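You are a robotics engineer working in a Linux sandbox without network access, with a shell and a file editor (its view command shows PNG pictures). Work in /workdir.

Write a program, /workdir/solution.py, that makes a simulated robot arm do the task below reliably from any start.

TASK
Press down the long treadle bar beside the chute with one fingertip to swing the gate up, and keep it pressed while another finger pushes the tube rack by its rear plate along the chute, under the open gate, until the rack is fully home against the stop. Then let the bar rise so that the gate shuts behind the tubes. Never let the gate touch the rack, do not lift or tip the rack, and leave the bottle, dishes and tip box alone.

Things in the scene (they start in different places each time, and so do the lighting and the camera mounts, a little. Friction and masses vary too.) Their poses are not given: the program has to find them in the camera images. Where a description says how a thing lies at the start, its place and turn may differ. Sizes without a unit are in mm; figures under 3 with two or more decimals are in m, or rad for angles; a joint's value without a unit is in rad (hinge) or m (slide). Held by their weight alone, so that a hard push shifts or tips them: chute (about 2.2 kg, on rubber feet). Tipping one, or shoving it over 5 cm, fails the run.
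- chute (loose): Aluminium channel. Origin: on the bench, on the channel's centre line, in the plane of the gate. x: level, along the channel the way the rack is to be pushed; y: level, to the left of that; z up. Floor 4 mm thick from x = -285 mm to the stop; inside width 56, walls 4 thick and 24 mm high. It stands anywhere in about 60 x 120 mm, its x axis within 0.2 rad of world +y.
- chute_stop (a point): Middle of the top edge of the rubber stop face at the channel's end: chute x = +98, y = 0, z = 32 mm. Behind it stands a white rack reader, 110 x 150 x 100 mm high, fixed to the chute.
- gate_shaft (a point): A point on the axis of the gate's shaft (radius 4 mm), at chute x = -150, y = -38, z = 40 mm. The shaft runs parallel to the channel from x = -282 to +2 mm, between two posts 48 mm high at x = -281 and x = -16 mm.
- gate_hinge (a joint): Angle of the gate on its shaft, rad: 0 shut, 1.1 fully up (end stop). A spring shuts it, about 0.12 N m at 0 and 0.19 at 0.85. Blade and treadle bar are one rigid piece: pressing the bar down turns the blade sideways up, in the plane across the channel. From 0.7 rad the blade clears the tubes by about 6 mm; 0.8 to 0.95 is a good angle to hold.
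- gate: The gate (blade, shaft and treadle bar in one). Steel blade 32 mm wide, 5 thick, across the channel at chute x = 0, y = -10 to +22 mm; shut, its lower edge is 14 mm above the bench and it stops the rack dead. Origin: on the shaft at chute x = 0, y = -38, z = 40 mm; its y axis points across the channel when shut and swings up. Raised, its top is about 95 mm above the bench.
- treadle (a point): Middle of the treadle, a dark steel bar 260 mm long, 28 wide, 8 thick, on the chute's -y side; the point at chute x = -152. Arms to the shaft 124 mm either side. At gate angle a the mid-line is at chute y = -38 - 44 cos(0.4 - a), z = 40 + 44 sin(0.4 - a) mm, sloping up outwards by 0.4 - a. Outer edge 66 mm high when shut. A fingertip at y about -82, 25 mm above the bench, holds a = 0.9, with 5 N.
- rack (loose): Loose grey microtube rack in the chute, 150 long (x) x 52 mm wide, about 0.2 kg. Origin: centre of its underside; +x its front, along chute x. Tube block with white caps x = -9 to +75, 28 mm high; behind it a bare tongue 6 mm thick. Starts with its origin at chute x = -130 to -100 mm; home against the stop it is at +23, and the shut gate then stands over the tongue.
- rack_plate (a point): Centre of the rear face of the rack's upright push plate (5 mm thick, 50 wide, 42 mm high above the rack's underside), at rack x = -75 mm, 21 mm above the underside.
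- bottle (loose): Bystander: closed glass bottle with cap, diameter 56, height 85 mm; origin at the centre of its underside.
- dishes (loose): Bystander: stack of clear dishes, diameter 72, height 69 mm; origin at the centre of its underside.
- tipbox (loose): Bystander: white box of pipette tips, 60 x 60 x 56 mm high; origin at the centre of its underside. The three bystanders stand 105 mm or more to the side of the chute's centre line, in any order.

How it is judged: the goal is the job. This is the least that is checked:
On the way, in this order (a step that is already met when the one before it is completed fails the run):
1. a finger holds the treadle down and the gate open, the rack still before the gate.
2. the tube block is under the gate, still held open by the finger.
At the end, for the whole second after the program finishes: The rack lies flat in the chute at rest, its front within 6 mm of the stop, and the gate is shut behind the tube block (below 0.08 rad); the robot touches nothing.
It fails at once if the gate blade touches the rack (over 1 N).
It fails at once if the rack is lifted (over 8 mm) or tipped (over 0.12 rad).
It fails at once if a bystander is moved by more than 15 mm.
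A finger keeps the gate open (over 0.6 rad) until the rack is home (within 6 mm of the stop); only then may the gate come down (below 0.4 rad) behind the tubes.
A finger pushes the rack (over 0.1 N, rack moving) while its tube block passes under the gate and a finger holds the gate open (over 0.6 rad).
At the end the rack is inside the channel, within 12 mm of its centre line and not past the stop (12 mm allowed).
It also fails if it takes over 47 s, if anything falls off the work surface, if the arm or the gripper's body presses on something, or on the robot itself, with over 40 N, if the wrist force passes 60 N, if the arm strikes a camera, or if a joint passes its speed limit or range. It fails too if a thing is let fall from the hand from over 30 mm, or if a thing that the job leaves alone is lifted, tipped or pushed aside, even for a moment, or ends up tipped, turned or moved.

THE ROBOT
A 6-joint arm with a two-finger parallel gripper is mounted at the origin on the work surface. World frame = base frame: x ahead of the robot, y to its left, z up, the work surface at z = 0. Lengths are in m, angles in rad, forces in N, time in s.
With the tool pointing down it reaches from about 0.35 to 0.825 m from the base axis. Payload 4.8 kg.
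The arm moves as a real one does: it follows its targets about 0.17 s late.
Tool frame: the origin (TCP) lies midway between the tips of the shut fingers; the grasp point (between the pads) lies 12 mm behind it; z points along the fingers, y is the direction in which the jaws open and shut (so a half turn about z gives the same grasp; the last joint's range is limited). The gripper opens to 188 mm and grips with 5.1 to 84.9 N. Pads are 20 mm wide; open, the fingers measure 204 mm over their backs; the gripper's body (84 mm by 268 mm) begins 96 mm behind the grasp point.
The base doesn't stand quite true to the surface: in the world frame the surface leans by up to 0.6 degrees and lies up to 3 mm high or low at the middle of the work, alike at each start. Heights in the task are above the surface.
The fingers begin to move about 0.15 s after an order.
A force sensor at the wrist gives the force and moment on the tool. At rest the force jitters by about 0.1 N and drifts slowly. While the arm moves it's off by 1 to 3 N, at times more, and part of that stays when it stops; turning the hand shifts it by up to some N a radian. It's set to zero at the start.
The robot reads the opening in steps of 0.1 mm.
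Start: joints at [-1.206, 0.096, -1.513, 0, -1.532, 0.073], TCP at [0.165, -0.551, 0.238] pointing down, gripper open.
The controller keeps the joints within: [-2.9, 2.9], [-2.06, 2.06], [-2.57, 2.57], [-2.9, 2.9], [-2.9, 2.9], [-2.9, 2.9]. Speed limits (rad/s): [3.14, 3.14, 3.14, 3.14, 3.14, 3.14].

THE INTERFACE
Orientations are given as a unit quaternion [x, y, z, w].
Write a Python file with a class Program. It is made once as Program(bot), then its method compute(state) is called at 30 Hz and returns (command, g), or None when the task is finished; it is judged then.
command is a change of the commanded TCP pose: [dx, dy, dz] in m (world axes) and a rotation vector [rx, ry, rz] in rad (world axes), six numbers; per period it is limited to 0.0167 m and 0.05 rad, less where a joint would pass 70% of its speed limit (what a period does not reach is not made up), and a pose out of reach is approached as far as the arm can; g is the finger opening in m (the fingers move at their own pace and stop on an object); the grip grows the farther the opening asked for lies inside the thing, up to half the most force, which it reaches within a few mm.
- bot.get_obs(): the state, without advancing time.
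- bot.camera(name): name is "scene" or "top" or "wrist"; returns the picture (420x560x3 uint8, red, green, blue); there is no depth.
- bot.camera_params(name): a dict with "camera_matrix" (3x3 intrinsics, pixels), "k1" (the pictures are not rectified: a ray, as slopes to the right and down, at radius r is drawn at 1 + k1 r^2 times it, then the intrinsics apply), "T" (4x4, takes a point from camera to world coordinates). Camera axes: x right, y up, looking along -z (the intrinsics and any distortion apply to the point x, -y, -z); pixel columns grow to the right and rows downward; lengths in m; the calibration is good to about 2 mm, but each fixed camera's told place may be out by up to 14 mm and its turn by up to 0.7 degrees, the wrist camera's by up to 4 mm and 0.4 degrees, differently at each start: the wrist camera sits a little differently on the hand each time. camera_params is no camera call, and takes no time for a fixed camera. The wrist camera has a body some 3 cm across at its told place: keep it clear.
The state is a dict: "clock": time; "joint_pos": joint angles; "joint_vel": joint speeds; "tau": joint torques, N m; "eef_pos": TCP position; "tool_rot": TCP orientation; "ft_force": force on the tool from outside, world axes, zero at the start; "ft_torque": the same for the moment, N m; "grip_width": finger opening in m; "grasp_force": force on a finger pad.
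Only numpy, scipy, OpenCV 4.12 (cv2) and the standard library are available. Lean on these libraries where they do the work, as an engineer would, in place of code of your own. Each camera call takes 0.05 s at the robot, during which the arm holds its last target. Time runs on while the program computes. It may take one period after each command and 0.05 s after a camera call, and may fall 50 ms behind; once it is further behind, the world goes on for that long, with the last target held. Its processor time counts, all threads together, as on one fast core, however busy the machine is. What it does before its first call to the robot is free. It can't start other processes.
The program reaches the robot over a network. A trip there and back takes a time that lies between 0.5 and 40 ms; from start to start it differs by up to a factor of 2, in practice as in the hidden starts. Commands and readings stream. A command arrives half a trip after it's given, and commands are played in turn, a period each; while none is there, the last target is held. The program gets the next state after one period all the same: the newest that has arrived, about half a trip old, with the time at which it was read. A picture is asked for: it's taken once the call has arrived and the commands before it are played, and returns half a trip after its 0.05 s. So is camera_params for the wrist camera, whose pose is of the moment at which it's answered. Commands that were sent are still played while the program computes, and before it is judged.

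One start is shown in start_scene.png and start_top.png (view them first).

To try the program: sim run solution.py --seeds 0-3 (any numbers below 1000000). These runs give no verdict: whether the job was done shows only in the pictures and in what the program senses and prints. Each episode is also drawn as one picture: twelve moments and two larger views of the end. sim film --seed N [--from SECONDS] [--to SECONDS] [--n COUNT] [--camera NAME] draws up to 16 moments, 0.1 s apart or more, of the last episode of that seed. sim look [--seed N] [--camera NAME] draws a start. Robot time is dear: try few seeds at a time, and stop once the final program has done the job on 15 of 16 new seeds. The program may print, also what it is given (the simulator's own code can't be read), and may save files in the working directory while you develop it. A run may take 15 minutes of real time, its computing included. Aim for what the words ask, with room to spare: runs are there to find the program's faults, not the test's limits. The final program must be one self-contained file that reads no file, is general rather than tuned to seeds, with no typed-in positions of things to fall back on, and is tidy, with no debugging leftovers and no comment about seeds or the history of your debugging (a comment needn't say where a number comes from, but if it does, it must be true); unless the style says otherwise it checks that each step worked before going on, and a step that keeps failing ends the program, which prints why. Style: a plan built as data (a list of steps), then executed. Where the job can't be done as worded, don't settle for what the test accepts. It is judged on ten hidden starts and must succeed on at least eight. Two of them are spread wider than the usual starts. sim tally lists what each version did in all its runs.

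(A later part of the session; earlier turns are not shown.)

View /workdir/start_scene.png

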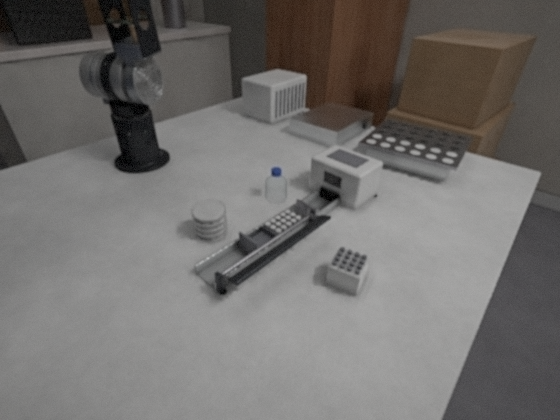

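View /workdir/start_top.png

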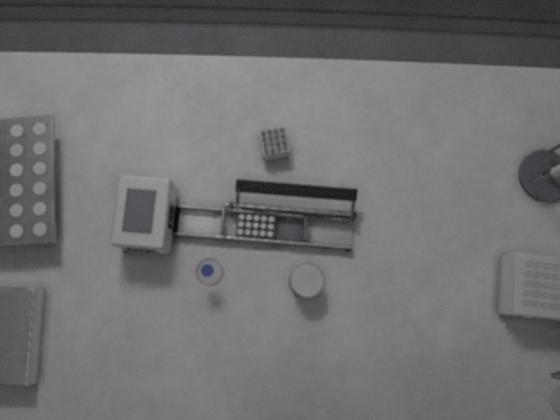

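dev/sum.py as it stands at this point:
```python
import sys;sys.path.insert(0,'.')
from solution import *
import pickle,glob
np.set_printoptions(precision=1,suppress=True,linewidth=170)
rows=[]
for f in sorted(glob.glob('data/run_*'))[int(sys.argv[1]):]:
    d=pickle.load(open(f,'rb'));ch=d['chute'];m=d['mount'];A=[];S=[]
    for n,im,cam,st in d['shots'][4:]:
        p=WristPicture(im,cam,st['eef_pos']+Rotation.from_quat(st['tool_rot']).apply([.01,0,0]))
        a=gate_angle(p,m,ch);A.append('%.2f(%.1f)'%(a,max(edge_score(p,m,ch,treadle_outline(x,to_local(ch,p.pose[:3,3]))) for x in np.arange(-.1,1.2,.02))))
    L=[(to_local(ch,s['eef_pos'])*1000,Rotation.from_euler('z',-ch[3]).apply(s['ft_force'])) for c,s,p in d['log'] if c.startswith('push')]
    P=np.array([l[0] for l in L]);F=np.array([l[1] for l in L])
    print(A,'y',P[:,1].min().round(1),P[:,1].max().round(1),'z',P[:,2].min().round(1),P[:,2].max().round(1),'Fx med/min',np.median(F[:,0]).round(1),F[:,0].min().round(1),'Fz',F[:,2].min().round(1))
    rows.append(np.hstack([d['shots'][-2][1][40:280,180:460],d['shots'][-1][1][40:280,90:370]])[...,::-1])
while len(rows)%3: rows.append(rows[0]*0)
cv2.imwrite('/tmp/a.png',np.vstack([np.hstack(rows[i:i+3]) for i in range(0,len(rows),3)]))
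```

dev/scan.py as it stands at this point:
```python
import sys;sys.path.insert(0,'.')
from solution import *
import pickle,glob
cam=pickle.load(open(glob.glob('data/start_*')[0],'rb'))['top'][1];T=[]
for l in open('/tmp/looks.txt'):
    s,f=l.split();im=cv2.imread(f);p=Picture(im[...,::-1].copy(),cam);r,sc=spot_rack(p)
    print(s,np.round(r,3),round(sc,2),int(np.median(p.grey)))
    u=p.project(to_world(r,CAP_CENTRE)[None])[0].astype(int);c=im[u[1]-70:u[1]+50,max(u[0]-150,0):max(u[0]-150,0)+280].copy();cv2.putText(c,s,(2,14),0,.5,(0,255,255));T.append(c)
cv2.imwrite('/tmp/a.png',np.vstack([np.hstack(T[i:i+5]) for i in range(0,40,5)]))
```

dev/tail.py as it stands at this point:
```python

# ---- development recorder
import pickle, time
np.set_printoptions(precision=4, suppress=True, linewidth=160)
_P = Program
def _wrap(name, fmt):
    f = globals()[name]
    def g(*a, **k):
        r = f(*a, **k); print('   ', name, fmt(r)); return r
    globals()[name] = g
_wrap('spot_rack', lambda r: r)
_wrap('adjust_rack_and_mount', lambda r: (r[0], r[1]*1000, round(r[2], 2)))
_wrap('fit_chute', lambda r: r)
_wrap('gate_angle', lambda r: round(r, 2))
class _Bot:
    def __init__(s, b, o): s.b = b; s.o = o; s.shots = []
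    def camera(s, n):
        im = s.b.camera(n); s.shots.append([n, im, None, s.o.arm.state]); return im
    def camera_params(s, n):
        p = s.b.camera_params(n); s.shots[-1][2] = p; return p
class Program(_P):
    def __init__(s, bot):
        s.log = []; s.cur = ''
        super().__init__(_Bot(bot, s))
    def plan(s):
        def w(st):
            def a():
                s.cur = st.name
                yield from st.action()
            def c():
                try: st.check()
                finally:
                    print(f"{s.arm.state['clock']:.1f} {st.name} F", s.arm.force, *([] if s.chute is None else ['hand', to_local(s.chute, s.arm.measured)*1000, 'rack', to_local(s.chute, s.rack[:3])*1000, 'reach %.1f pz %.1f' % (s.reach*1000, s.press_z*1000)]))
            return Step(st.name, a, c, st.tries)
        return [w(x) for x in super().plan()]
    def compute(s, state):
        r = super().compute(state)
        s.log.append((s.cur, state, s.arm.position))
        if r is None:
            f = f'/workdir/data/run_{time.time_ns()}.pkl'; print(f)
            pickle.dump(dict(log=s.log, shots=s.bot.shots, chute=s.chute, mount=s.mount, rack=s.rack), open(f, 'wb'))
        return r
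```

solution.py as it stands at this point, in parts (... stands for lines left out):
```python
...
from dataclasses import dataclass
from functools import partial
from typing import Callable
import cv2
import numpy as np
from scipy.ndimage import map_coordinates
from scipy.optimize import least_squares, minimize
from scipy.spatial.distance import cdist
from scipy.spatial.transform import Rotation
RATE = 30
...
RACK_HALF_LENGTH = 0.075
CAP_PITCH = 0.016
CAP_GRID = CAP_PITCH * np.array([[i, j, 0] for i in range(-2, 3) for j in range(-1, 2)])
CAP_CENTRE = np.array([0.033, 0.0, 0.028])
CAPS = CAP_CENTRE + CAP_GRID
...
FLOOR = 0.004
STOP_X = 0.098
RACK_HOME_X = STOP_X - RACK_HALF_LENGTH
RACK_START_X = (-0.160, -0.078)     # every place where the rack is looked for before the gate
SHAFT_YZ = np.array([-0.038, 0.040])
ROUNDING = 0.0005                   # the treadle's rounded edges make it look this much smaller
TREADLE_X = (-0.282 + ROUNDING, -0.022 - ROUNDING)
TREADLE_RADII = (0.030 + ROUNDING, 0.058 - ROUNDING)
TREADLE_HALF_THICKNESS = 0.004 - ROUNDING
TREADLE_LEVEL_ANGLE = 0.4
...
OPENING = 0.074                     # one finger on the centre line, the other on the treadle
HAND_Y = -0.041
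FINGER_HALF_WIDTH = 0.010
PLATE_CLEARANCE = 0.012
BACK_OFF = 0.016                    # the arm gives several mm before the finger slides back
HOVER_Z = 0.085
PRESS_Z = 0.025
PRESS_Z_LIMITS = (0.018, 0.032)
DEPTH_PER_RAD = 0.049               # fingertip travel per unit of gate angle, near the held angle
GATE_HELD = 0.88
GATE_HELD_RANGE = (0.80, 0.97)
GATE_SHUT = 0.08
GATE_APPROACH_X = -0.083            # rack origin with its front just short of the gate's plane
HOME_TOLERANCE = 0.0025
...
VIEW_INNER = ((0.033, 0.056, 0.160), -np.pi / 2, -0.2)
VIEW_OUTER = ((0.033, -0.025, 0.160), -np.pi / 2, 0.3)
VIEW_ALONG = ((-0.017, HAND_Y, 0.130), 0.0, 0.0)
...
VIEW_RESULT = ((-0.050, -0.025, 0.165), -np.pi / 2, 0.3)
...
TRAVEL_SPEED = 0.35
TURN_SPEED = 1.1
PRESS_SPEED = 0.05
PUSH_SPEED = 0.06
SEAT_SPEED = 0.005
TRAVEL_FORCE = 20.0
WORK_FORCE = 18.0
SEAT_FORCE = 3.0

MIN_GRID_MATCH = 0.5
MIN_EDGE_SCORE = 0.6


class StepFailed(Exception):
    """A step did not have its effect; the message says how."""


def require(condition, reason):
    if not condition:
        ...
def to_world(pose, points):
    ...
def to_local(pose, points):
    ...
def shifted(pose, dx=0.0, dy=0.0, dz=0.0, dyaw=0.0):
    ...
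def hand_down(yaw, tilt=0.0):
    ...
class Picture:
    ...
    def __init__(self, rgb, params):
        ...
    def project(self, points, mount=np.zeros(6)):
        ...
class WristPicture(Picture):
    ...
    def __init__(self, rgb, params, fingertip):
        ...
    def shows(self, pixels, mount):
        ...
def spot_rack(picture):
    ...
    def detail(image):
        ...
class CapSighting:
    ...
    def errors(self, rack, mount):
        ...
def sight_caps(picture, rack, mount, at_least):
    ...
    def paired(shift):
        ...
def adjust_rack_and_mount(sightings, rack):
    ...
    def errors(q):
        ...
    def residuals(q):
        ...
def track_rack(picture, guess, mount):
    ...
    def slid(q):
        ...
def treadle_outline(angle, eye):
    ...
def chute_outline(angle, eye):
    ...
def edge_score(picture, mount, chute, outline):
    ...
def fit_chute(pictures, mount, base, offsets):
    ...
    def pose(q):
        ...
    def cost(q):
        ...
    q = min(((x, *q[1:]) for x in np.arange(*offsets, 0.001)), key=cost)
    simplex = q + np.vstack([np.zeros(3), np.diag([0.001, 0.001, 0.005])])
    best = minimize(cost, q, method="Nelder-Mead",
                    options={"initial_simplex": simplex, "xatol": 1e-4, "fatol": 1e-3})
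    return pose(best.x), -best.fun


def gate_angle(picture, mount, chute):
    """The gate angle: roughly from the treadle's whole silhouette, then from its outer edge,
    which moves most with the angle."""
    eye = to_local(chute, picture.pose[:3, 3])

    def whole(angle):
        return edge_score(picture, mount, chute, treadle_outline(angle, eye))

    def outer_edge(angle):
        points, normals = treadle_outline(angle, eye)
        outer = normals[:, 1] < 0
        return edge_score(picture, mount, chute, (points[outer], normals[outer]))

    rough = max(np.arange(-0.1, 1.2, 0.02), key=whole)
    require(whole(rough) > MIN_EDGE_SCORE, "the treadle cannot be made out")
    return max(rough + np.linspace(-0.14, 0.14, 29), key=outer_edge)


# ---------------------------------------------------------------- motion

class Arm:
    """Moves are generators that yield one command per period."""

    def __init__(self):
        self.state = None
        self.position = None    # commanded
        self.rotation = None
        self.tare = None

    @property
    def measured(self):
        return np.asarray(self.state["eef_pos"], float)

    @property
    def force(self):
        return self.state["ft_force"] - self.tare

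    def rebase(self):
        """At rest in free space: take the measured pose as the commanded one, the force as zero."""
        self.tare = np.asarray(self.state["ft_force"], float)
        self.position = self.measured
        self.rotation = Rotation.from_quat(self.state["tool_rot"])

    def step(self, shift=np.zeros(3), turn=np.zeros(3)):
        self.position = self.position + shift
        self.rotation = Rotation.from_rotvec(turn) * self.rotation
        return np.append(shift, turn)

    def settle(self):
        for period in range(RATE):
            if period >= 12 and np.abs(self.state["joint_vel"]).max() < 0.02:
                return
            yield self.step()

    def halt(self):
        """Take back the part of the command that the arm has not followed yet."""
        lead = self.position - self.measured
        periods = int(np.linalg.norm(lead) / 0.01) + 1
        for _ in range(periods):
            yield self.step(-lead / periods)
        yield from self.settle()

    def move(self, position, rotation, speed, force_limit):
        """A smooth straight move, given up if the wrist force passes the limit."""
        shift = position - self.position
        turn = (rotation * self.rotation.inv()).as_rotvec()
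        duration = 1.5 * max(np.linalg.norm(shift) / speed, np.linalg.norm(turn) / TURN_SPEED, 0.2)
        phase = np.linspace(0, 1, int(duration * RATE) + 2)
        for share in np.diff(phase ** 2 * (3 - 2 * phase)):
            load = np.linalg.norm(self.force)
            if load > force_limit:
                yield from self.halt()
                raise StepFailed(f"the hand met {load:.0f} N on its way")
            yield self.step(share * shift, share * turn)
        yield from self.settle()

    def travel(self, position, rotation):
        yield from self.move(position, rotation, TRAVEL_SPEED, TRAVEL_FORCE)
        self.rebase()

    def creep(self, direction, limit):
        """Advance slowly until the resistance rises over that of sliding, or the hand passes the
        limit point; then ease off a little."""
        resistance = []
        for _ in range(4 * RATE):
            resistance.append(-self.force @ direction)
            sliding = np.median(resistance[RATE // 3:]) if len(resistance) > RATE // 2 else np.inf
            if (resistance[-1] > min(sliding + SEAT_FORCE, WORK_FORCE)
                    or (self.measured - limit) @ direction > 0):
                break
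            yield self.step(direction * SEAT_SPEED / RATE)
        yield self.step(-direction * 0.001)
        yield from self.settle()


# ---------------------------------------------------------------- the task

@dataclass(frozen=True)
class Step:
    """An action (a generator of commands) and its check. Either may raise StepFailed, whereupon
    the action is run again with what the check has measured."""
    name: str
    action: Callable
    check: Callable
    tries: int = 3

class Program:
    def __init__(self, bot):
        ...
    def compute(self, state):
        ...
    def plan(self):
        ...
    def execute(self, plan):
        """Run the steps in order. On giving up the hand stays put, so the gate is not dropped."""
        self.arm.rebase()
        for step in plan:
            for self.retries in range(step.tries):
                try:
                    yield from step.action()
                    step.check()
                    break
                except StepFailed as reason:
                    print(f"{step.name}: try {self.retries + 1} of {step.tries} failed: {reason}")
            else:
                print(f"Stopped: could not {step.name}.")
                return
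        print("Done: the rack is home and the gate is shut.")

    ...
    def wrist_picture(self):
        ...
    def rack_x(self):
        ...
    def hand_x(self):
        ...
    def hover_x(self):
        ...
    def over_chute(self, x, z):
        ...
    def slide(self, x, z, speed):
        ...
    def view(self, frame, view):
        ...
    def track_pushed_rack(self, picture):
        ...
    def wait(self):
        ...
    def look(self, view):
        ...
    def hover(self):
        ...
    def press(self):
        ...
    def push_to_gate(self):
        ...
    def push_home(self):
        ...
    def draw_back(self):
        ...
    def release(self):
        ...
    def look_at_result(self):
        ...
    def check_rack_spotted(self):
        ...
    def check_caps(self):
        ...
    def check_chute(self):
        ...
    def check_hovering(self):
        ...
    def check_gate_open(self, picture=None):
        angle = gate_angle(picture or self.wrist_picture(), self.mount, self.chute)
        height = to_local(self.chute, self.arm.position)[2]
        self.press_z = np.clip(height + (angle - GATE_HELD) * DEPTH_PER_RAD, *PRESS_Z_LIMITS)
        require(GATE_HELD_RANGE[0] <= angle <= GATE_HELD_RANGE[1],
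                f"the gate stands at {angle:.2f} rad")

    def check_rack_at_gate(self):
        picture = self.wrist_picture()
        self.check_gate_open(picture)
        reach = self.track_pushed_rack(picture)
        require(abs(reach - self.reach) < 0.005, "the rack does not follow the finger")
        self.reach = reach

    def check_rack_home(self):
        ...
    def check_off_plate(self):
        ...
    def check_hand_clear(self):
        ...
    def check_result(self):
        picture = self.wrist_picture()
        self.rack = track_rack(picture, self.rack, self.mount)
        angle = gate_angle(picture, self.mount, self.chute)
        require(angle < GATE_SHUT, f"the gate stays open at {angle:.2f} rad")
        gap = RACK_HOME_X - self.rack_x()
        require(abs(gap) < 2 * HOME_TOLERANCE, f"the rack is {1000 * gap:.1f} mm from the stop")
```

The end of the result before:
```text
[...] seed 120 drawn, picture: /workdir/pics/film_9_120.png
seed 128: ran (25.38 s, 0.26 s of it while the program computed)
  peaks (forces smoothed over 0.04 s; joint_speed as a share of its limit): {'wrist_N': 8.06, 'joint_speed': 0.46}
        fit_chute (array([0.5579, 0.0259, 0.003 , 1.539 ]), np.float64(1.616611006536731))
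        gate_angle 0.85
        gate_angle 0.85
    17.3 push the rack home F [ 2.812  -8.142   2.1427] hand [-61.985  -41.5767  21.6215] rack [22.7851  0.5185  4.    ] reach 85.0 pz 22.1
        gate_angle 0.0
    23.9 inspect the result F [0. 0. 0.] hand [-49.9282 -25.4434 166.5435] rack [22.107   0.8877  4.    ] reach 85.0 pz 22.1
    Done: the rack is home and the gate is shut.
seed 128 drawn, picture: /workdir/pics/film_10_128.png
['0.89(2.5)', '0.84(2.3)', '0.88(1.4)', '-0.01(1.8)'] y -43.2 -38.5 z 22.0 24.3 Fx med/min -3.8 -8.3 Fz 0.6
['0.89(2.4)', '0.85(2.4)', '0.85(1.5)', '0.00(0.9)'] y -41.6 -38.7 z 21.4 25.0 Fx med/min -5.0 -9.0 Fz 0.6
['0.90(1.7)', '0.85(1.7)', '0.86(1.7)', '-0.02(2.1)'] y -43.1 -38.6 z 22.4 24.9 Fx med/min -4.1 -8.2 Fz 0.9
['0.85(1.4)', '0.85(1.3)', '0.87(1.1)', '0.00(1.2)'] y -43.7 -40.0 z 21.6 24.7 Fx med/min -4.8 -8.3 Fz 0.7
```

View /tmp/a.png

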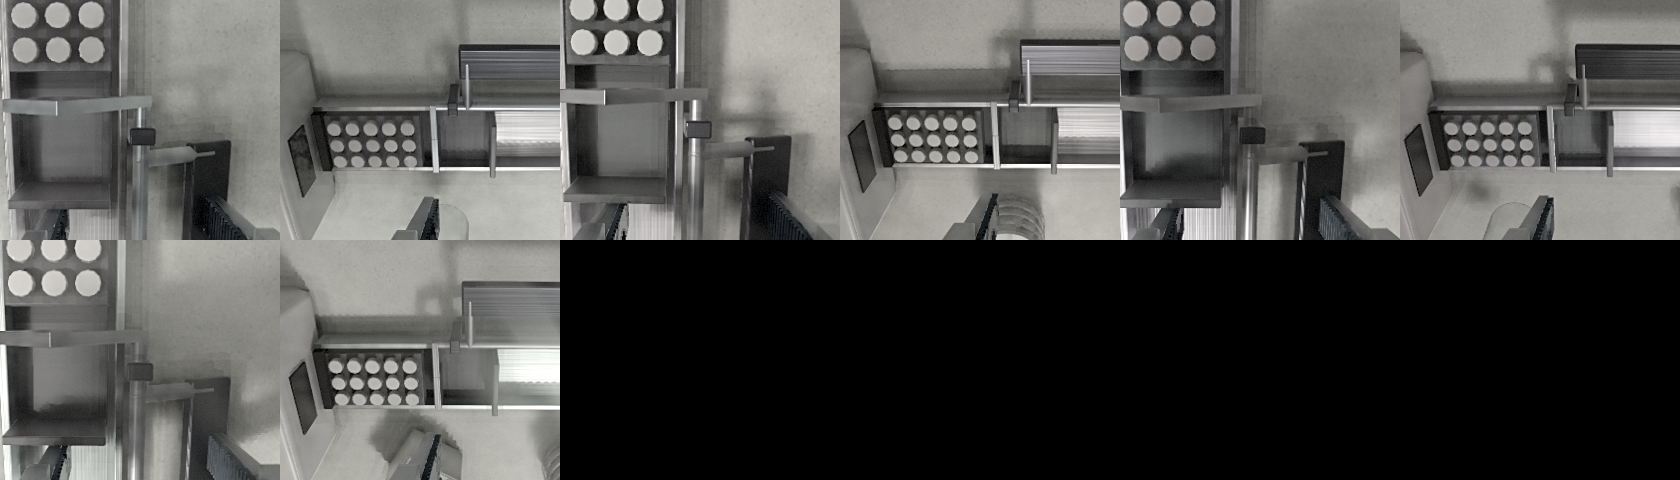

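```bash
cd /workdir; cat > dev/marg.py <<'E'
import sys;sys.path.insert(0,'.')
import solution as so
from solution import *
import pickle,glob
def es(w):
  def f(picture,mount,chute,outline):
    points, normals = outline
    outer, inner = (picture.project(to_world(chute, points + d * normals), mount) for d in (0.0008, -0.0008))
    visible = picture.shows(outer, mount)
    light, dark = (map_coordinates(picture.grey, p[visible, ::-1].T, output=float, order=1, mode="nearest") for p in (outer, inner))
    c=np.arcsinh((light - dark) / 10)
    return np.maximum(c,w*c).sum() / max(visible.sum(), 20)
  return f
for f in sorted(glob.glob('data/run_*')):
    d=pickle.load(open(f,'rb'));ch=d['chute'];m=d['mount']
    P=[WristPicture(im,cam,st['eef_pos']+Rotation.from_quat(st['tool_rot']).apply([.01,0,0])) for n,im,cam,st in d['shots'][1:]]
    print('caps',[len(sight_caps(p,r,m,3).caps) for p,r in zip(P[:3],[shifted(ch,dx=-.11,dz=.004)]*3)],len(sight_caps(P[4],shifted(ch,dx=-.083,dz=.004),m,3).caps),[len(sight_caps(p,d['rack'],m,3).caps) for p in P[5:]])
    for w in (1,-.5):
        so.edge_score=es(w);o=[]
        for p in (P[3],P[4],P[-1]):
            A=np.arange(-.1,1.2,.02);S=np.array([so.edge_score(p,m,ch,treadle_outline(a,to_local(ch,p.pose[:3,3]))) for a in A]);b=S.argmax()
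            o.append('%.2f/%.2f %.1f v %.1f'%(A[b],gate_angle(p,m,ch),S[b],S[abs(A-A[b])>.16].max()))
        print('  ',w,o)
E
python3 dev/marg.py
```

```text
caps [15, 15, 15] 9 [9, 10]
   1 ['0.88/0.89 2.1 v 1.0', '0.86/0.86 2.0 v 1.1', '0.00/-0.01 2.2 v 0.4']
   -0.5 ['0.88/0.89 2.1 v 1.0', '0.86/0.86 2.0 v 1.1', '0.00/-0.01 2.3 v 0.4']
caps [15, 15, 15] 9 [9, 10]
   1 ['0.88/0.88 2.5 v 1.6', '0.84/0.85 2.4 v 1.5', '0.00/-0.01 1.7 v 0.5']
   -0.5 ['0.88/0.88 2.5 v 1.6', '0.84/0.85 2.4 v 1.5', '0.00/-0.01 1.8 v 0.6']
caps [15, 15, 15] 9 [9, 15]
   1 ['0.86/0.87 3.0 v 0.9', '0.90/0.90 2.9 v 1.0', '0.00/-0.01 2.7 v 0.7']
   -0.5 ['0.86/0.87 3.0 v 1.0', '0.90/0.90 2.9 v 1.0', '0.00/-0.01 2.7 v 0.8']
caps [15, 15, 15] 9 [9, 15]
   1 ['0.88/0.90 2.1 v 1.6', '0.84/0.85 2.2 v 1.5', '0.00/0.00 1.3 v 0.7']
   -0.5 ['0.88/0.90 2.1 v 1.6', '0.84/0.85 2.2 v 1.5', '0.00/0.00 1.5 v 0.7']
caps [15, 15, 15] 9 [9, 11]
   1 ['0.88/0.89 2.5 v 2.0', '0.84/0.84 2.3 v 1.9', '0.00/-0.01 1.8 v 0.4']
   -0.5 ['0.88/0.89 2.5 v 2.0', '0.84/0.84 2.3 v 1.9', '0.00/-0.01 1.8 v 0.7']
caps [15, 15, 15] 9 [9, 15]
   1 ['0.88/0.89 2.4 v 2.0', '0.84/0.85 2.4 v 1.9', '0.00/0.00 0.9 v 0.4']
   -0.5 ['0.88/0.89 2.4 v 2.0', '0.84/0.85 2.4 v 1.9', '0.02/0.00 1.4 v 1.2']
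caps [15, 15, 15] 9 [9, 15]
   1 ['0.90/0.90 1.7 v 1.1', '0.84/0.85 1.7 v 1.0', '0.00/-0.02 2.1 v 0.3']
   -0.5 ['0.90/0.90 1.8 v 1.1', '0.84/0.85 1.9 v 1.0', '0.00/-0.02 2.1 v 0.4']
caps [15, 15, 15] 9 [9, 13]
   1 ['0.84/0.85 1.4 v 1.2', '0.84/0.85 1.3 v 1.1', '0.00/0.00 1.2 v 0.9']
   -0.5 ['0.84/0.85 1.5 v 1.2', '0.84/0.85 1.5 v 1.1', '0.00/0.00 1.5 v 1.0']
```

```bash
cd /workdir; cat > dev/marg2.py <<'E'
import sys;sys.path.insert(0,'.')
from solution import *
import pickle,glob
np.set_printoptions(linewidth=250)
A=np.arange(-.1,1.2,.02)
for f in sorted(glob.glob('data/run_*')):
    d=pickle.load(open(f,'rb'));ch=d['chute'];m=d['mount']
    P=[WristPicture(im,cam,st['eef_pos']+Rotation.from_quat(st['tool_rot']).apply([.01,0,0])) for n,im,cam,st in d['shots'][1:]]
    o=[]
    for p in (P[3],P[4],P[5],P[-1]):
        S=[]
        for a in A:
            x,n=treadle_outline(a,to_local(ch,p.pose[:3,3]));k=n[:,1]<0;S.append(edge_score(p,m,ch,(x[k],n[k])))
        S=np.array(S);b=S.argmax();r=np.where(abs(A-A[b])>.1,S,-9)
        o.append('%.2f %.1f v %.1f@%.2f'%(A[b],S[b],r.max(),A[r.argmax()]))
    print(o)
E
python3 dev/marg2.py
```

```text
['0.88 2.0 v 2.0@0.76', '0.86 2.0 v 1.9@0.74', '0.86 0.3 v 0.3@0.74', '-0.02 2.8 v 0.1@0.16']
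['0.88 2.4 v 0.9@0.64', '0.84 2.5 v 0.9@0.60', '0.86 0.4 v 0.1@0.60', '-0.02 2.3 v 0.6@0.22']
['0.88 3.1 v 0.6@0.64', '0.90 3.1 v 0.5@0.66', '0.82 0.4 v 0.1@0.70', '-0.02 2.8 v 1.4@1.18']
['0.90 2.3 v 1.2@0.64', '0.84 2.2 v 1.1@0.58', '0.86 0.3 v 0.1@0.60', '0.00 2.7 v 1.3@1.18']
['0.90 2.4 v 1.5@0.64', '0.84 2.5 v 1.1@0.58', '0.88 0.4 v 0.1@0.78', '0.00 2.9 v 1.3@1.18']
['0.90 1.9 v 1.4@0.56', '0.86 1.9 v 1.4@0.46', '0.84 0.4 v 0.1@0.60', '0.00 2.4 v 2.0@1.18']
['0.90 2.4 v 0.9@0.78', '0.84 2.5 v 0.8@0.60', '0.86 0.4 v 0.1@0.74', '-0.02 2.9 v 0.4@1.18']
['0.86 2.1 v 1.1@0.60', '0.84 2.1 v 0.9@0.60', '0.86 0.2 v 0.1@0.74', '0.00 2.7 v 1.7@1.18']
```

```bash
cd /workdir; python3 - <<'E'
s=open('solution.py').read()
def rep(a,b):
    global s
    assert s.count(a)==1,a
    s=s.replace(a,b)
rep('''def gate_angle(picture, mount, chute):
    """The gate angle: roughly from the treadle's whole silhouette, then from its outer edge,
    which moves most with the angle."""''','''def gate_angle(picture, mount, chute, expected):
    """The gate angle: roughly from the treadle's whole silhouette, then from its outer edge,
    which moves most with the angle. The bar's shadow can fit nearly as well as the bar, so a
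    near tie goes to the expected angle."""''')
rep('''    rough = max(np.arange(-0.1, 1.2, 0.02), key=whole)
''','''    rough = max(np.arange(-0.1, 1.2, 0.02),
                key=lambda a: whole(a) + TIE_MARGIN * (abs(a - expected) < 0.1))
''')
rep('np.linspace(-0.14, 0.14, 29)','np.linspace(-0.06, 0.06, 13)')
rep('MIN_EDGE_SCORE = 0.6\n','MIN_EDGE_SCORE = 0.6\nTIE_MARGIN = 0.3\n')
rep('gate_angle(picture or self.wrist_picture(), self.mount, self.chute)','gate_angle(picture or self.wrist_picture(), self.mount, self.chute, GATE_HELD)')
rep('gate_angle(picture, self.mount, self.chute)','gate_angle(picture, self.mount, self.chute, expected=0.0)')
rep('''        self.press_z = np.clip(height + (angle - GATE_HELD) * DEPTH_PER_RAD, *PRESS_Z_LIMITS)
        require(GATE_HELD_RANGE[0] <= angle <= GATE_HELD_RANGE[1],
                f"the gate stands at {angle:.2f} rad")
''','''        self.press_z = np.clip(height + (angle - GATE_HELD) * DEPTH_PER_RAD, *PRESS_Z_LIMITS)
        require(GATE_HELD_RANGE[0] <= angle <= GATE_HELD_RANGE[1],
                f"the gate stands at {angle:.2f} rad")
        return f"gate at {angle:.2f} rad"
''')
rep('''        self.check_gate_open(picture)
''','''        finding = self.check_gate_open(picture)
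''')
rep('''        self.reach = reach
''','''        self.reach = reach
        return finding
''')
rep('''f"the rack is {1000 * gap:.1f} mm from the stop")
''','''f"the rack is {1000 * gap:.1f} mm from the stop")
        return f"gate at {angle:.2f} rad, rack {1000 * gap:.1f} mm from the stop"
''')
rep('''                    step.check()
''','''                    print(f"{step.name}: {step.check() or 'ok'}")
''')
rep('''    """An action (a generator of commands) and its check. Either may raise StepFailed, whereupon
    the action is run again with what the check has measured."""''','''    """An action (a generator of commands) and its check, which may return a finding to report.
    Either may raise StepFailed, whereupon the action is run again with what has been measured."""''')
open('solution.py','w').write(s)
E
cat > dev/neg.py <<'E'
import sys;sys.path.insert(0,'.')
from solution import *
import pickle,glob
def g(*a):
    try: return '%.2f'%gate_angle(*a)
    except StepFailed: return 'none'
for f in sorted(glob.glob('data/run_*')):
    d=pickle.load(open(f,'rb'));ch=d['chute'];m=d['mount']
    P=[WristPicture(im,cam,st['eef_pos']+Rotation.from_quat(st['tool_rot']).apply([.01,0,0])) for n,im,cam,st in d['shots'][1:]]
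    print('right',g(P[3],m,ch,.88),g(P[4],m,ch,.88),g(P[-1],m,ch,0),'| shut, expecting open',g(P[2],m,ch,.88),g(P[-1],m,ch,.88),'| open, expecting shut',g(P[3],m,ch,0),g(P[4],m,ch,0))
E
python3 dev/neg.py; awk 'length>100' solution.py; sed -n '/^class Arm/,$p' solution.py
```

```text
right 0.89 0.86 -0.01 | shut, expecting open 0.04 -0.01 | open, expecting shut 0.89 0.86
right 0.88 0.85 -0.01 | shut, expecting open 0.03 -0.01 | open, expecting shut 0.88 0.85
right 0.87 0.90 -0.01 | shut, expecting open -0.01 -0.01 | open, expecting shut 0.87 0.90
right 0.90 0.85 0.00 | shut, expecting open 0.04 0.00 | open, expecting shut 0.90 0.85
right 0.89 0.84 -0.01 | shut, expecting open 0.03 -0.01 | open, expecting shut 0.89 0.84
right 0.89 0.85 0.00 | shut, expecting open 0.04 0.00 | open, expecting shut 0.89 0.85
right 0.90 0.85 -0.02 | shut, expecting open 0.02 -0.02 | open, expecting shut 0.90 0.85
right 0.85 0.85 0.00 | shut, expecting open 0.04 0.00 | open, expecting shut 0.85 0.85
class Arm:
    """Moves are generators that yield one command per period."""

    def __init__(self):
        self.state = None
        self.position = None    # commanded
        self.rotation = None
        self.tare = None

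    @property
    def measured(self):
        return np.asarray(self.state["eef_pos"], float)

    @property
    def force(self):
        return self.state["ft_force"] - self.tare

    def rebase(self):
        """At rest in free space: take the measured pose as the commanded one, the force as zero."""
        self.tare = np.asarray(self.state["ft_force"], float)
        self.position = self.measured
        self.rotation = Rotation.from_quat(self.state["tool_rot"])

    def step(self, shift=np.zeros(3), turn=np.zeros(3)):
        self.position = self.position + shift
        self.rotation = Rotation.from_rotvec(turn) * self.rotation
        return np.append(shift, turn)

    def settle(self):
        for period in range(RATE):
            if period >= 12 and np.abs(self.state["joint_vel"]).max() < 0.02:
                return
            yield self.step()

    def halt(self):
        """Take back the part of the command that the arm has not followed yet."""
        lead = self.position - self.measured
        periods = int(np.linalg.norm(lead) / 0.01) + 1
        for _ in range(periods):
            yield self.step(-lead / periods)
        yield from self.settle()

    def move(self, position, rotation, speed, force_limit):
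        """A smooth straight move, given up if the wrist force passes the limit."""
        shift = position - self.position
        turn = (rotation * self.rotation.inv()).as_rotvec()
        duration = 1.5 * max(np.linalg.norm(shift) / speed, np.linalg.norm(turn) / TURN_SPEED, 0.2)
        phase = np.linspace(0, 1, int(duration * RATE) + 2)
        for share in np.diff(phase ** 2 * (3 - 2 * phase)):
            load = np.linalg.norm(self.force)
            if load > force_limit:
                yield from self.halt()
                raise StepFailed(f"the hand met {load:.0f} N on its way")
            yield self.step(share * shift, share * turn)
        yield from self.settle()

    def travel(self, position, rotation):
        yield from self.move(position, rotation, TRAVEL_SPEED, TRAVEL_FORCE)
        self.rebase()

    def creep(self, direction, limit):
        """Advance slowly until the resistance rises over that of sliding, or the hand passes the
        limit point; then ease off a little."""
        resistance = []
        for _ in range(4 * RATE):
            resistance.append(-self.force @ direction)
            sliding = np.median(resistance[RATE // 3:]) if len(resistance) > RATE // 2 else np.inf
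            if (resistance[-1] > min(sliding + SEAT_FORCE, WORK_FORCE)
                    or (self.measured - limit) @ direction > 0):
                break
            yield self.step(direction * SEAT_SPEED / RATE)
        yield self.step(-direction * 0.001)
        yield from self.settle()


# ---------------------------------------------------------------- the task

@dataclass(frozen=True)
class Step:
    """An action (a generator of commands) and its check, which may return a finding to report.
    Either may raise StepFailed, whereupon the action is run again with what has been measured."""
    name: str
    action: Callable
    check: Callable
    tries: int = 3


class Program:
    def __init__(self, bot):
        self.bot = bot
        self.arm = Arm()
        self.mount = np.zeros(6)
        self.sightings = []
        self.retries = 0
        self.rack = None
        self.chute = None
        self.press_z = PRESS_Z
        self.reach = RACK_HALF_LENGTH + FINGER_HALF_WIDTH   # TCP to rack origin while pushing
        self.commands = self.execute(self.plan())

    def compute(self, state):
        self.arm.state = state
        command = next(self.commands, None)
        return None if command is None else (command, OPENING)

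    def plan(self):
        return [
            Step("find the rack from above", self.wait, self.check_rack_spotted),
            Step("look from the robot's side", partial(self.look, VIEW_INNER), self.check_caps),
            Step("look from the treadle's side", partial(self.look, VIEW_OUTER), self.check_caps),
            Step("look along the chute", partial(self.look, VIEW_ALONG), self.check_chute),
            Step("hover behind the rack", self.hover, self.check_hovering),
            Step("press the treadle", self.press, self.check_gate_open),
            Step("push the rack up to the gate", self.push_to_gate, self.check_rack_at_gate),
            Step("push the rack home", self.push_home, self.check_rack_home),
            Step("draw back from the plate", self.draw_back, self.check_off_plate),
            Step("let the treadle rise", self.release, self.check_hand_clear),
            Step("inspect the result", self.look_at_result, self.check_result),
        ]

    def execute(self, plan):
        """Run the steps in order. On giving up the hand stays put, so the gate is not dropped."""
        self.arm.rebase()
        for step in plan:
            for self.retries in range(step.tries):
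                try:
                    yield from step.action()
                    print(f"{step.name}: {step.check() or 'ok'}")
                    break
                except StepFailed as reason:
                    print(f"{step.name}: try {self.retries + 1} of {step.tries} failed: {reason}")
            else:
                print(f"Stopped: could not {step.name}.")
                return
        print("Done: the rack is home and the gate is shut.")

    # Helpers

    def wrist_picture(self):
        tool = Rotation.from_quat(self.arm.state["tool_rot"])
        fingertip = self.arm.measured + tool.apply([FINGER_HALF_WIDTH, 0, 0])
        return WristPicture(self.bot.camera("wrist"), self.bot.camera_params("wrist"), fingertip)

    def rack_x(self):
        return to_local(self.chute, self.rack[:3])[0]

    def hand_x(self):
        """The commanded place of the TCP along the chute."""
        return to_local(self.chute, self.arm.position)[0]

    def hover_x(self):
        return self.rack_x() - self.reach - PLATE_CLEARANCE

    def over_chute(self, x, z):
        return to_world(self.chute, [x, HAND_Y, z]), hand_down(self.chute[3])

    def slide(self, x, z, speed):
        yield from self.arm.move(*self.over_chute(x, z), speed, WORK_FORCE)

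    def view(self, frame, view):
        """Go to a view; a retry looks from a little higher, where the reflections differ."""
        place, turn, tilt = view
        position = to_world(frame, place) + [0, 0, 0.02 * self.retries]
        yield from self.arm.travel(position, hand_down(frame[3] + turn, tilt))

    def track_pushed_rack(self, picture):
        hand = to_local(self.chute, self.arm.measured)[0]
        guess = shifted(self.chute, dx=hand + self.reach, dz=FLOOR)
        self.rack = track_rack(picture, guess, self.mount)
        return self.rack_x() - hand

    # Actions

    def wait(self):
        yield self.arm.step()

    def look(self, view):
        yield from self.view(self.rack, view)

    def hover(self):
        yield from self.arm.travel(*self.over_chute(self.hover_x(), HOVER_Z))

    def press(self):
        yield from self.slide(self.hand_x(), self.press_z, PRESS_SPEED)

    def push_to_gate(self):
        target = max(GATE_APPROACH_X, self.rack_x())
        yield from self.slide(target - self.reach, self.press_z, PUSH_SPEED)

    def push_home(self):
        seated = RACK_HOME_X - self.reach
        if self.hand_x() < seated - 0.007:
            yield from self.slide(seated - 0.006, self.press_z, PUSH_SPEED)
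        along = Rotation.from_euler("z", self.chute[3]).apply([1, 0, 0])
        yield from self.arm.creep(along, self.over_chute(seated + 0.003, self.press_z)[0])

    def draw_back(self):
        yield from self.slide(self.hand_x() - BACK_OFF, self.press_z, PUSH_SPEED)

    def release(self):
        yield from self.slide(self.hand_x(), HOVER_Z, PRESS_SPEED)

    def look_at_result(self):
        if to_local(self.chute, self.arm.position)[2] < VIEW_RESULT[0][2] - 0.02:
            yield from self.arm.travel(*self.over_chute(self.hand_x(), VIEW_RESULT[0][2]))
        yield from self.view(self.chute, VIEW_RESULT)

    # Checks

    def check_rack_spotted(self):
        self.rack, score = spot_rack(Picture(self.bot.camera("top"), self.bot.camera_params("top")))
        require(score > MIN_GRID_MATCH, f"no grid of tube caps is seen (match {score:.2f})")

    def check_caps(self):
        # Until the rack is known to within a row, a part of the grid would be ambiguous.
        at_least = 8 if self.sightings else 13
        sighting = sight_caps(self.wrist_picture(), self.rack, self.mount, at_least)
        rack, mount, error = adjust_rack_and_mount(self.sightings + [sighting], self.rack)
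        require(error < 1.0, f"the views of the caps disagree by {error:.1f} pixels")
        self.sightings.append(sighting)
        self.rack, self.mount = rack, mount

    def check_chute(self):
        self.check_caps()
        self.chute, score = fit_chute([s.picture for s in self.sightings], self.mount,
                                      shifted(self.rack, dz=-FLOOR), RACK_START_X)
        require(score > MIN_EDGE_SCORE, f"the chute's outline is not found (score {score:.2f})")

    def check_hovering(self):
        miss = np.linalg.norm(self.arm.measured - self.over_chute(self.hover_x(), HOVER_Z)[0])
        require(miss < 0.003, f"the hand is {1000 * miss:.1f} mm off its place")
        require(abs(self.arm.state["grip_width"] - OPENING) < 0.003, "the jaws are not set")

    def check_gate_open(self, picture=None):
        angle = gate_angle(picture or self.wrist_picture(), self.mount, self.chute, GATE_HELD)
        height = to_local(self.chute, self.arm.position)[2]
        self.press_z = np.clip(height + (angle - GATE_HELD) * DEPTH_PER_RAD, *PRESS_Z_LIMITS)
        require(GATE_HELD_RANGE[0] <= angle <= GATE_HELD_RANGE[1],
                f"the gate stands at {angle:.2f} rad")
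        return f"gate at {angle:.2f} rad"

    def check_rack_at_gate(self):
        picture = self.wrist_picture()
        finding = self.check_gate_open(picture)
        reach = self.track_pushed_rack(picture)
        require(abs(reach - self.reach) < 0.005, "the rack does not follow the finger")
        self.reach = reach
        return finding

    def check_rack_home(self):
        self.track_pushed_rack(self.wrist_picture())
        gap = RACK_HOME_X - self.rack_x()
        require(gap < HOME_TOLERANCE, f"the rack is {1000 * gap:.1f} mm short of the stop")

    def check_off_plate(self):
        gap = self.rack_x() - self.reach - to_local(self.chute, self.arm.measured)[0]
        require(gap > 0.003, "the finger is still at the plate")

    def check_hand_clear(self):
        height = to_local(self.chute, self.arm.measured)[2]
        require(height > HOVER_Z - 0.005, "the fingers are not above the treadle")

    def check_result(self):
        picture = self.wrist_picture()
        self.rack = track_rack(picture, self.rack, self.mount)
        angle = gate_angle(picture, self.mount, self.chute, expected=0.0)
        require(angle < GATE_SHUT, f"the gate stays open at {angle:.2f} rad")
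        gap = RACK_HOME_X - self.rack_x()
        require(abs(gap) < 2 * HOME_TOLERANCE, f"the rack is {1000 * gap:.1f} mm from the stop")
        return f"gate at {angle:.2f} rad, rack {1000 * gap:.1f} mm from the stop"
```

```bash
cd /workdir; md5sum solution.py; sim run solution.py --seeds 2000-2003 | grep -v ": ok$"
```

```text
78535ee137fee2e10ec81782ad37f176  solution.py
seed 2000: ran (25.3 s, 0.21 s of it while the program computed)
  peaks (forces smoothed over 0.04 s; joint_speed as a share of its limit): {'wrist_N': 8.26, 'joint_speed': 0.48}
  printed:
    press the treadle: gate at 0.90 rad
    push the rack up to the gate: gate at 0.85 rad
    inspect the result: gate at -0.01 rad, rack 0.4 mm from the stop
    Done: the rack is home and the gate is shut.
seed 2001: ran (25.25 s, 0.22 s of it while the program computed)
  peaks (forces smoothed over 0.04 s; joint_speed as a share of its limit): {'wrist_N': 9.27, 'joint_speed': 0.45}
  printed:
    press the treadle: gate at 0.87 rad
    push the rack up to the gate: gate at 0.84 rad
    inspect the result: gate at -0.02 rad, rack 0.8 mm from the stop
    Done: the rack is home and the gate is shut.
seed 2002: ran (26.51 s, 0.23 s of it while the program computed)
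  peaks (forces smoothed over 0.04 s; joint_speed as a share of its limit): {'wrist_N': 9.98, 'joint_speed': 0.49}
  printed:
    press the treadle: gate at 0.91 rad
    push the rack up to the gate: gate at 0.85 rad
    draw back from the plate: try 1 of 3 failed: the finger is still at the plate
    inspect the result: gate at -0.02 rad, rack 0.5 mm from the stop
    Done: the rack is home and the gate is shut.
seed 2003: ran (24.87 s, 0.21 s of it while the program computed)
  peaks (forces smoothed over 0.04 s; joint_speed as a share of its limit): {'wrist_N': 8.57, 'joint_speed': 0.5}
  printed:
    press the treadle: gate at 0.89 rad
    push the rack up to the gate: gate at 0.84 rad
    inspect the result: gate at -0.02 rad, rack 0.6 mm from the stop
    Done: the rack is home and the gate is shut.
seed 2000 drawn, picture: /workdir/pics/film_14_2000.png
seed 2001 drawn, picture: /workdir/pics/film_14_2001.png
seed 2002 drawn, picture: /workdir/pics/film_14_2002.png
seed 2003 drawn, picture: /workdir/pics/film_14_2003.png
4 run
```

```bash
cd /workdir; sim film --seed 2002 --from 17 --to 22 --n 16 --camera wrist; cp $(ls -t pics/part_*_2002.png | head -1) /tmp/b.png
```

View /tmp/b.png

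View /workdir/pics/film_14_2002.png

```text
picture: /workdir/pics/part_1_2002.png
```

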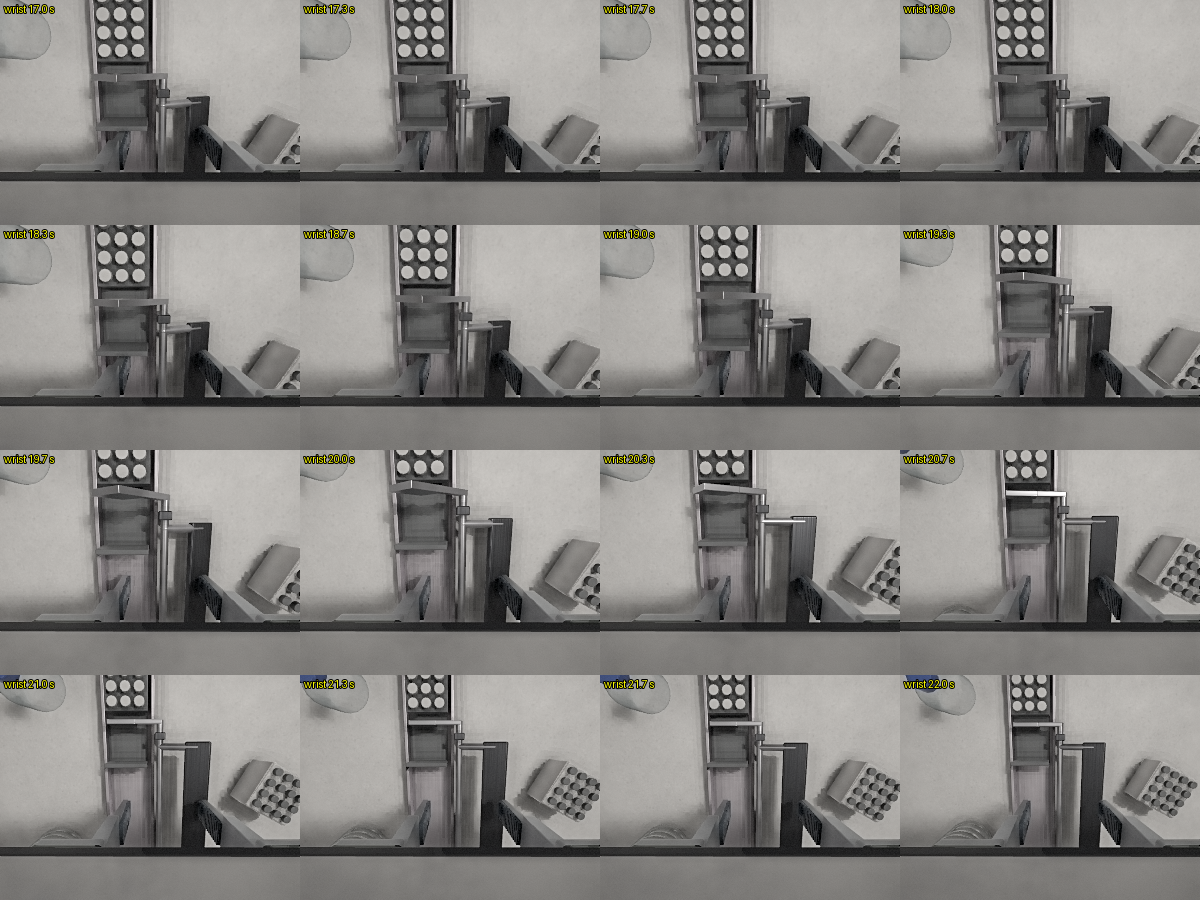

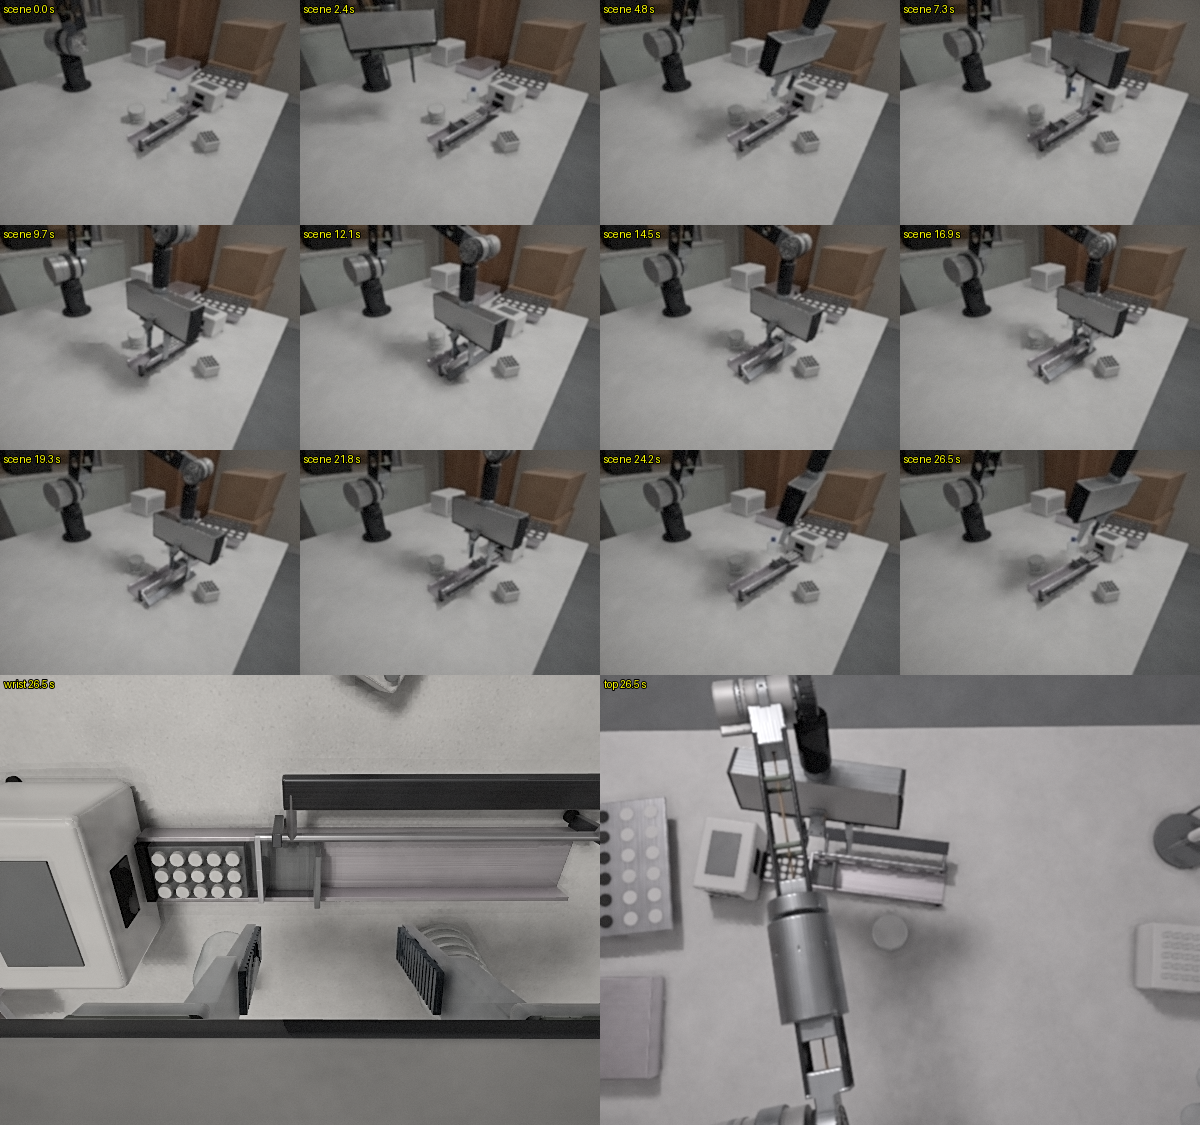

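```bash
cd /workdir; sim run solution.py --seeds 2004-2007 | grep -vE ": ok$|printed|drawn"
```

```text
seed 2004: ran (24.92 s, 0.21 s of it while the program computed)
  peaks (forces smoothed over 0.04 s; joint_speed as a share of its limit): {'wrist_N': 8.49, 'joint_speed': 0.45}
    press the treadle: gate at 0.89 rad
    push the rack up to the gate: gate at 0.83 rad
    inspect the result: gate at -0.01 rad, rack 0.7 mm from the stop
    Done: the rack is home and the gate is shut.
seed 2005: ran (26.12 s, 0.21 s of it while the program computed)
  peaks (forces smoothed over 0.04 s; joint_speed as a share of its limit): {'wrist_N': 7.59, 'joint_speed': 0.5}
    press the treadle: gate at 0.86 rad
    push the rack up to the gate: gate at 0.85 rad
    inspect the result: gate at -0.01 rad, rack 0.6 mm from the stop
    Done: the rack is home and the gate is shut.
seed 2006: ran (25.99 s, 0.23 s of it while the program computed)
  peaks (forces smoothed over 0.04 s; joint_speed as a share of its limit): {'wrist_N': 10.12, 'joint_speed': 0.46}
    press the treadle: gate at 0.90 rad
    push the rack up to the gate: gate at 0.84 rad
    inspect the result: gate at -0.01 rad, rack 0.5 mm from the stop
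    Done: the rack is home and the gate is shut.
seed 2007: ran (25.57 s, 0.21 s of it while the program computed)
  peaks (forces smoothed over 0.04 s; joint_speed as a share of its limit): {'wrist_N': 9.13, 'joint_speed': 0.5}
    press the treadle: gate at 0.89 rad
    push the rack up to the gate: gate at 0.84 rad
    inspect the result: gate at -0.01 rad, rack 0.7 mm from the stop
    Done: the rack is home and the gate is shut.
4 run
```

```bash
cd /workdir; sim run solution.py --seeds 2008-2011 | grep -vE ": ok$|printed|drawn"
```

```text
seed 2008: ran (25.7 s, 0.22 s of it while the program computed)
  peaks (forces smoothed over 0.04 s; joint_speed as a share of its limit): {'wrist_N': 8.64, 'joint_speed': 0.5}
    press the treadle: gate at 0.90 rad
    push the rack up to the gate: gate at 0.85 rad
    inspect the result: gate at -0.01 rad, rack 0.5 mm from the stop
    Done: the rack is home and the gate is shut.
seed 2009: ran (25.92 s, 0.23 s of it while the program computed)
  peaks (forces smoothed over 0.04 s; joint_speed as a share of its limit): {'wrist_N': 8.66, 'joint_speed': 0.46}
    press the treadle: gate at 0.91 rad
    push the rack up to the gate: gate at 0.89 rad
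    inspect the result: gate at -0.01 rad, rack 1.1 mm from the stop
    Done: the rack is home and the gate is shut.
seed 2010: ran (26.75 s, 0.23 s of it while the program computed)
  peaks (forces smoothed over 0.04 s; joint_speed as a share of its limit): {'wrist_N': 9.24, 'joint_speed': 0.48}
    press the treadle: gate at 0.90 rad
    push the rack up to the gate: try 1 of 3 failed: the gate stands at 0.59 rad
    push the rack up to the gate: try 2 of 3 failed: the gate stands at 1.00 rad
    push the rack up to the gate: gate at 0.90 rad
    inspect the result: gate at -0.02 rad, rack 0.6 mm from the stop
    Done: the rack is home and the gate is shut.
seed 2011: ran (24.55 s, 0.23 s of it while the program computed)
  peaks (forces smoothed over 0.04 s; joint_speed as a share of its limit): {'wrist_N': 8.13, 'joint_speed': 0.47}
    press the treadle: gate at 0.86 rad
    push the rack up to the gate: gate at 0.84 rad
    inspect the result: gate at -0.01 rad, rack 0.7 mm from the stop
    Done: the rack is home and the gate is shut.
4 run
```

```bash
cd /workdir; sed -i 's/try: st.check()/try: return st.check()/' dev/tail.py; cat solution.py dev/tail.py > dev/rec.py; sim run dev/rec.py --seeds 2010 | grep -E "seed|gate_angle|failed|Done|Stopped"; cat > dev/prof.py <<'E'
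import sys;sys.path.insert(0,'.')
from solution import *
import pickle,glob
np.set_printoptions(linewidth=250,precision=1,suppress=True)
out=[]
for f in sorted(glob.glob('data/run_*')):
    d=pickle.load(open(f,'rb'));ch=d['chute'];m=d['mount']
    n,im,cam,st=d['shots'][5]
    p=WristPicture(im,cam,st['eef_pos']+Rotation.from_quat(st['tool_rot']).apply([.01,0,0]))
    c=cv2.resize(im[:260,330:450,::-1],None,fx=2,fy=2,interpolation=cv2.INTER_CUBIC)
    out.append(c)
A=np.arange(.4,1.1,.02);eye=to_local(ch,p.pose[:3,3])
for sel in (-1,1):
    S=[]
    for a in A:
        x,n=treadle_outline(a,eye);k=n[:,1]==sel;S.append(edge_score(p,m,ch,(x[k],n[k])))
    print(np.array(S))
print(p.grey[100,350:450])
cv2.imwrite('/tmp/a.png',np.hstack(out))
E
python3 dev/prof.py
```

View /tmp/a.png

```text
seed 2010: ran (26.81 s, 0.28 s of it while the program computed)
        gate_angle 0.9
        gate_angle 0.59
    push the rack up to the gate: try 1 of 3 failed: the gate stands at 0.59 rad
        gate_angle 1.0
    push the rack up to the gate: try 2 of 3 failed: the gate stands at 1.00 rad
        gate_angle 0.9
        gate_angle -0.02
    Done: the rack is home and the gate is shut.
seed 2010 drawn, picture: /workdir/pics/film_23_2010.png
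[ 0.3  0.4  0.4  0.4  0.4  0.5  0.9  1.4  1.8  2.   1.9  1.6  1.1  0.7  0.7  0.7  0.6  0.5  0.3  0.2  0.6  1.4  1.6  1.1  0.2  0.1  0.1  0.1  0.  -0.  -0.1 -0.1  0.1 -0.   0.1]
[ 0.1  0.3  0.6  1.1  1.5  1.9  2.   2.1  1.9  1.4 -0.2 -1.6 -2.1 -2.1 -1.9 -1.3 -0.5  0.5  1.3  1.7  1.9  1.8  1.4  0.9  0.7  0.7  0.9  1.   1.1  1.2  1.3  1.4  1.3  1.2  0.9]
[144 138 128 120 115 109 102  96  95  94  90  87  83  66  56  53  52  54  73 103 106  94  71  53  48  47  47  47  48  48  48  47  46  47  48  46  46  49  49  47  45  45  50  50  47  48  49  49  48  48  48  47  46  47  48  48  47  47  48  48  48  55
  72  79  81  82  81  82  84  86  88  90  92  93  94  97 105 123 139 149 156 160 162 164 166 169 171 172 172 172 173 173 173 173 172 171 171 171 173 174]
```

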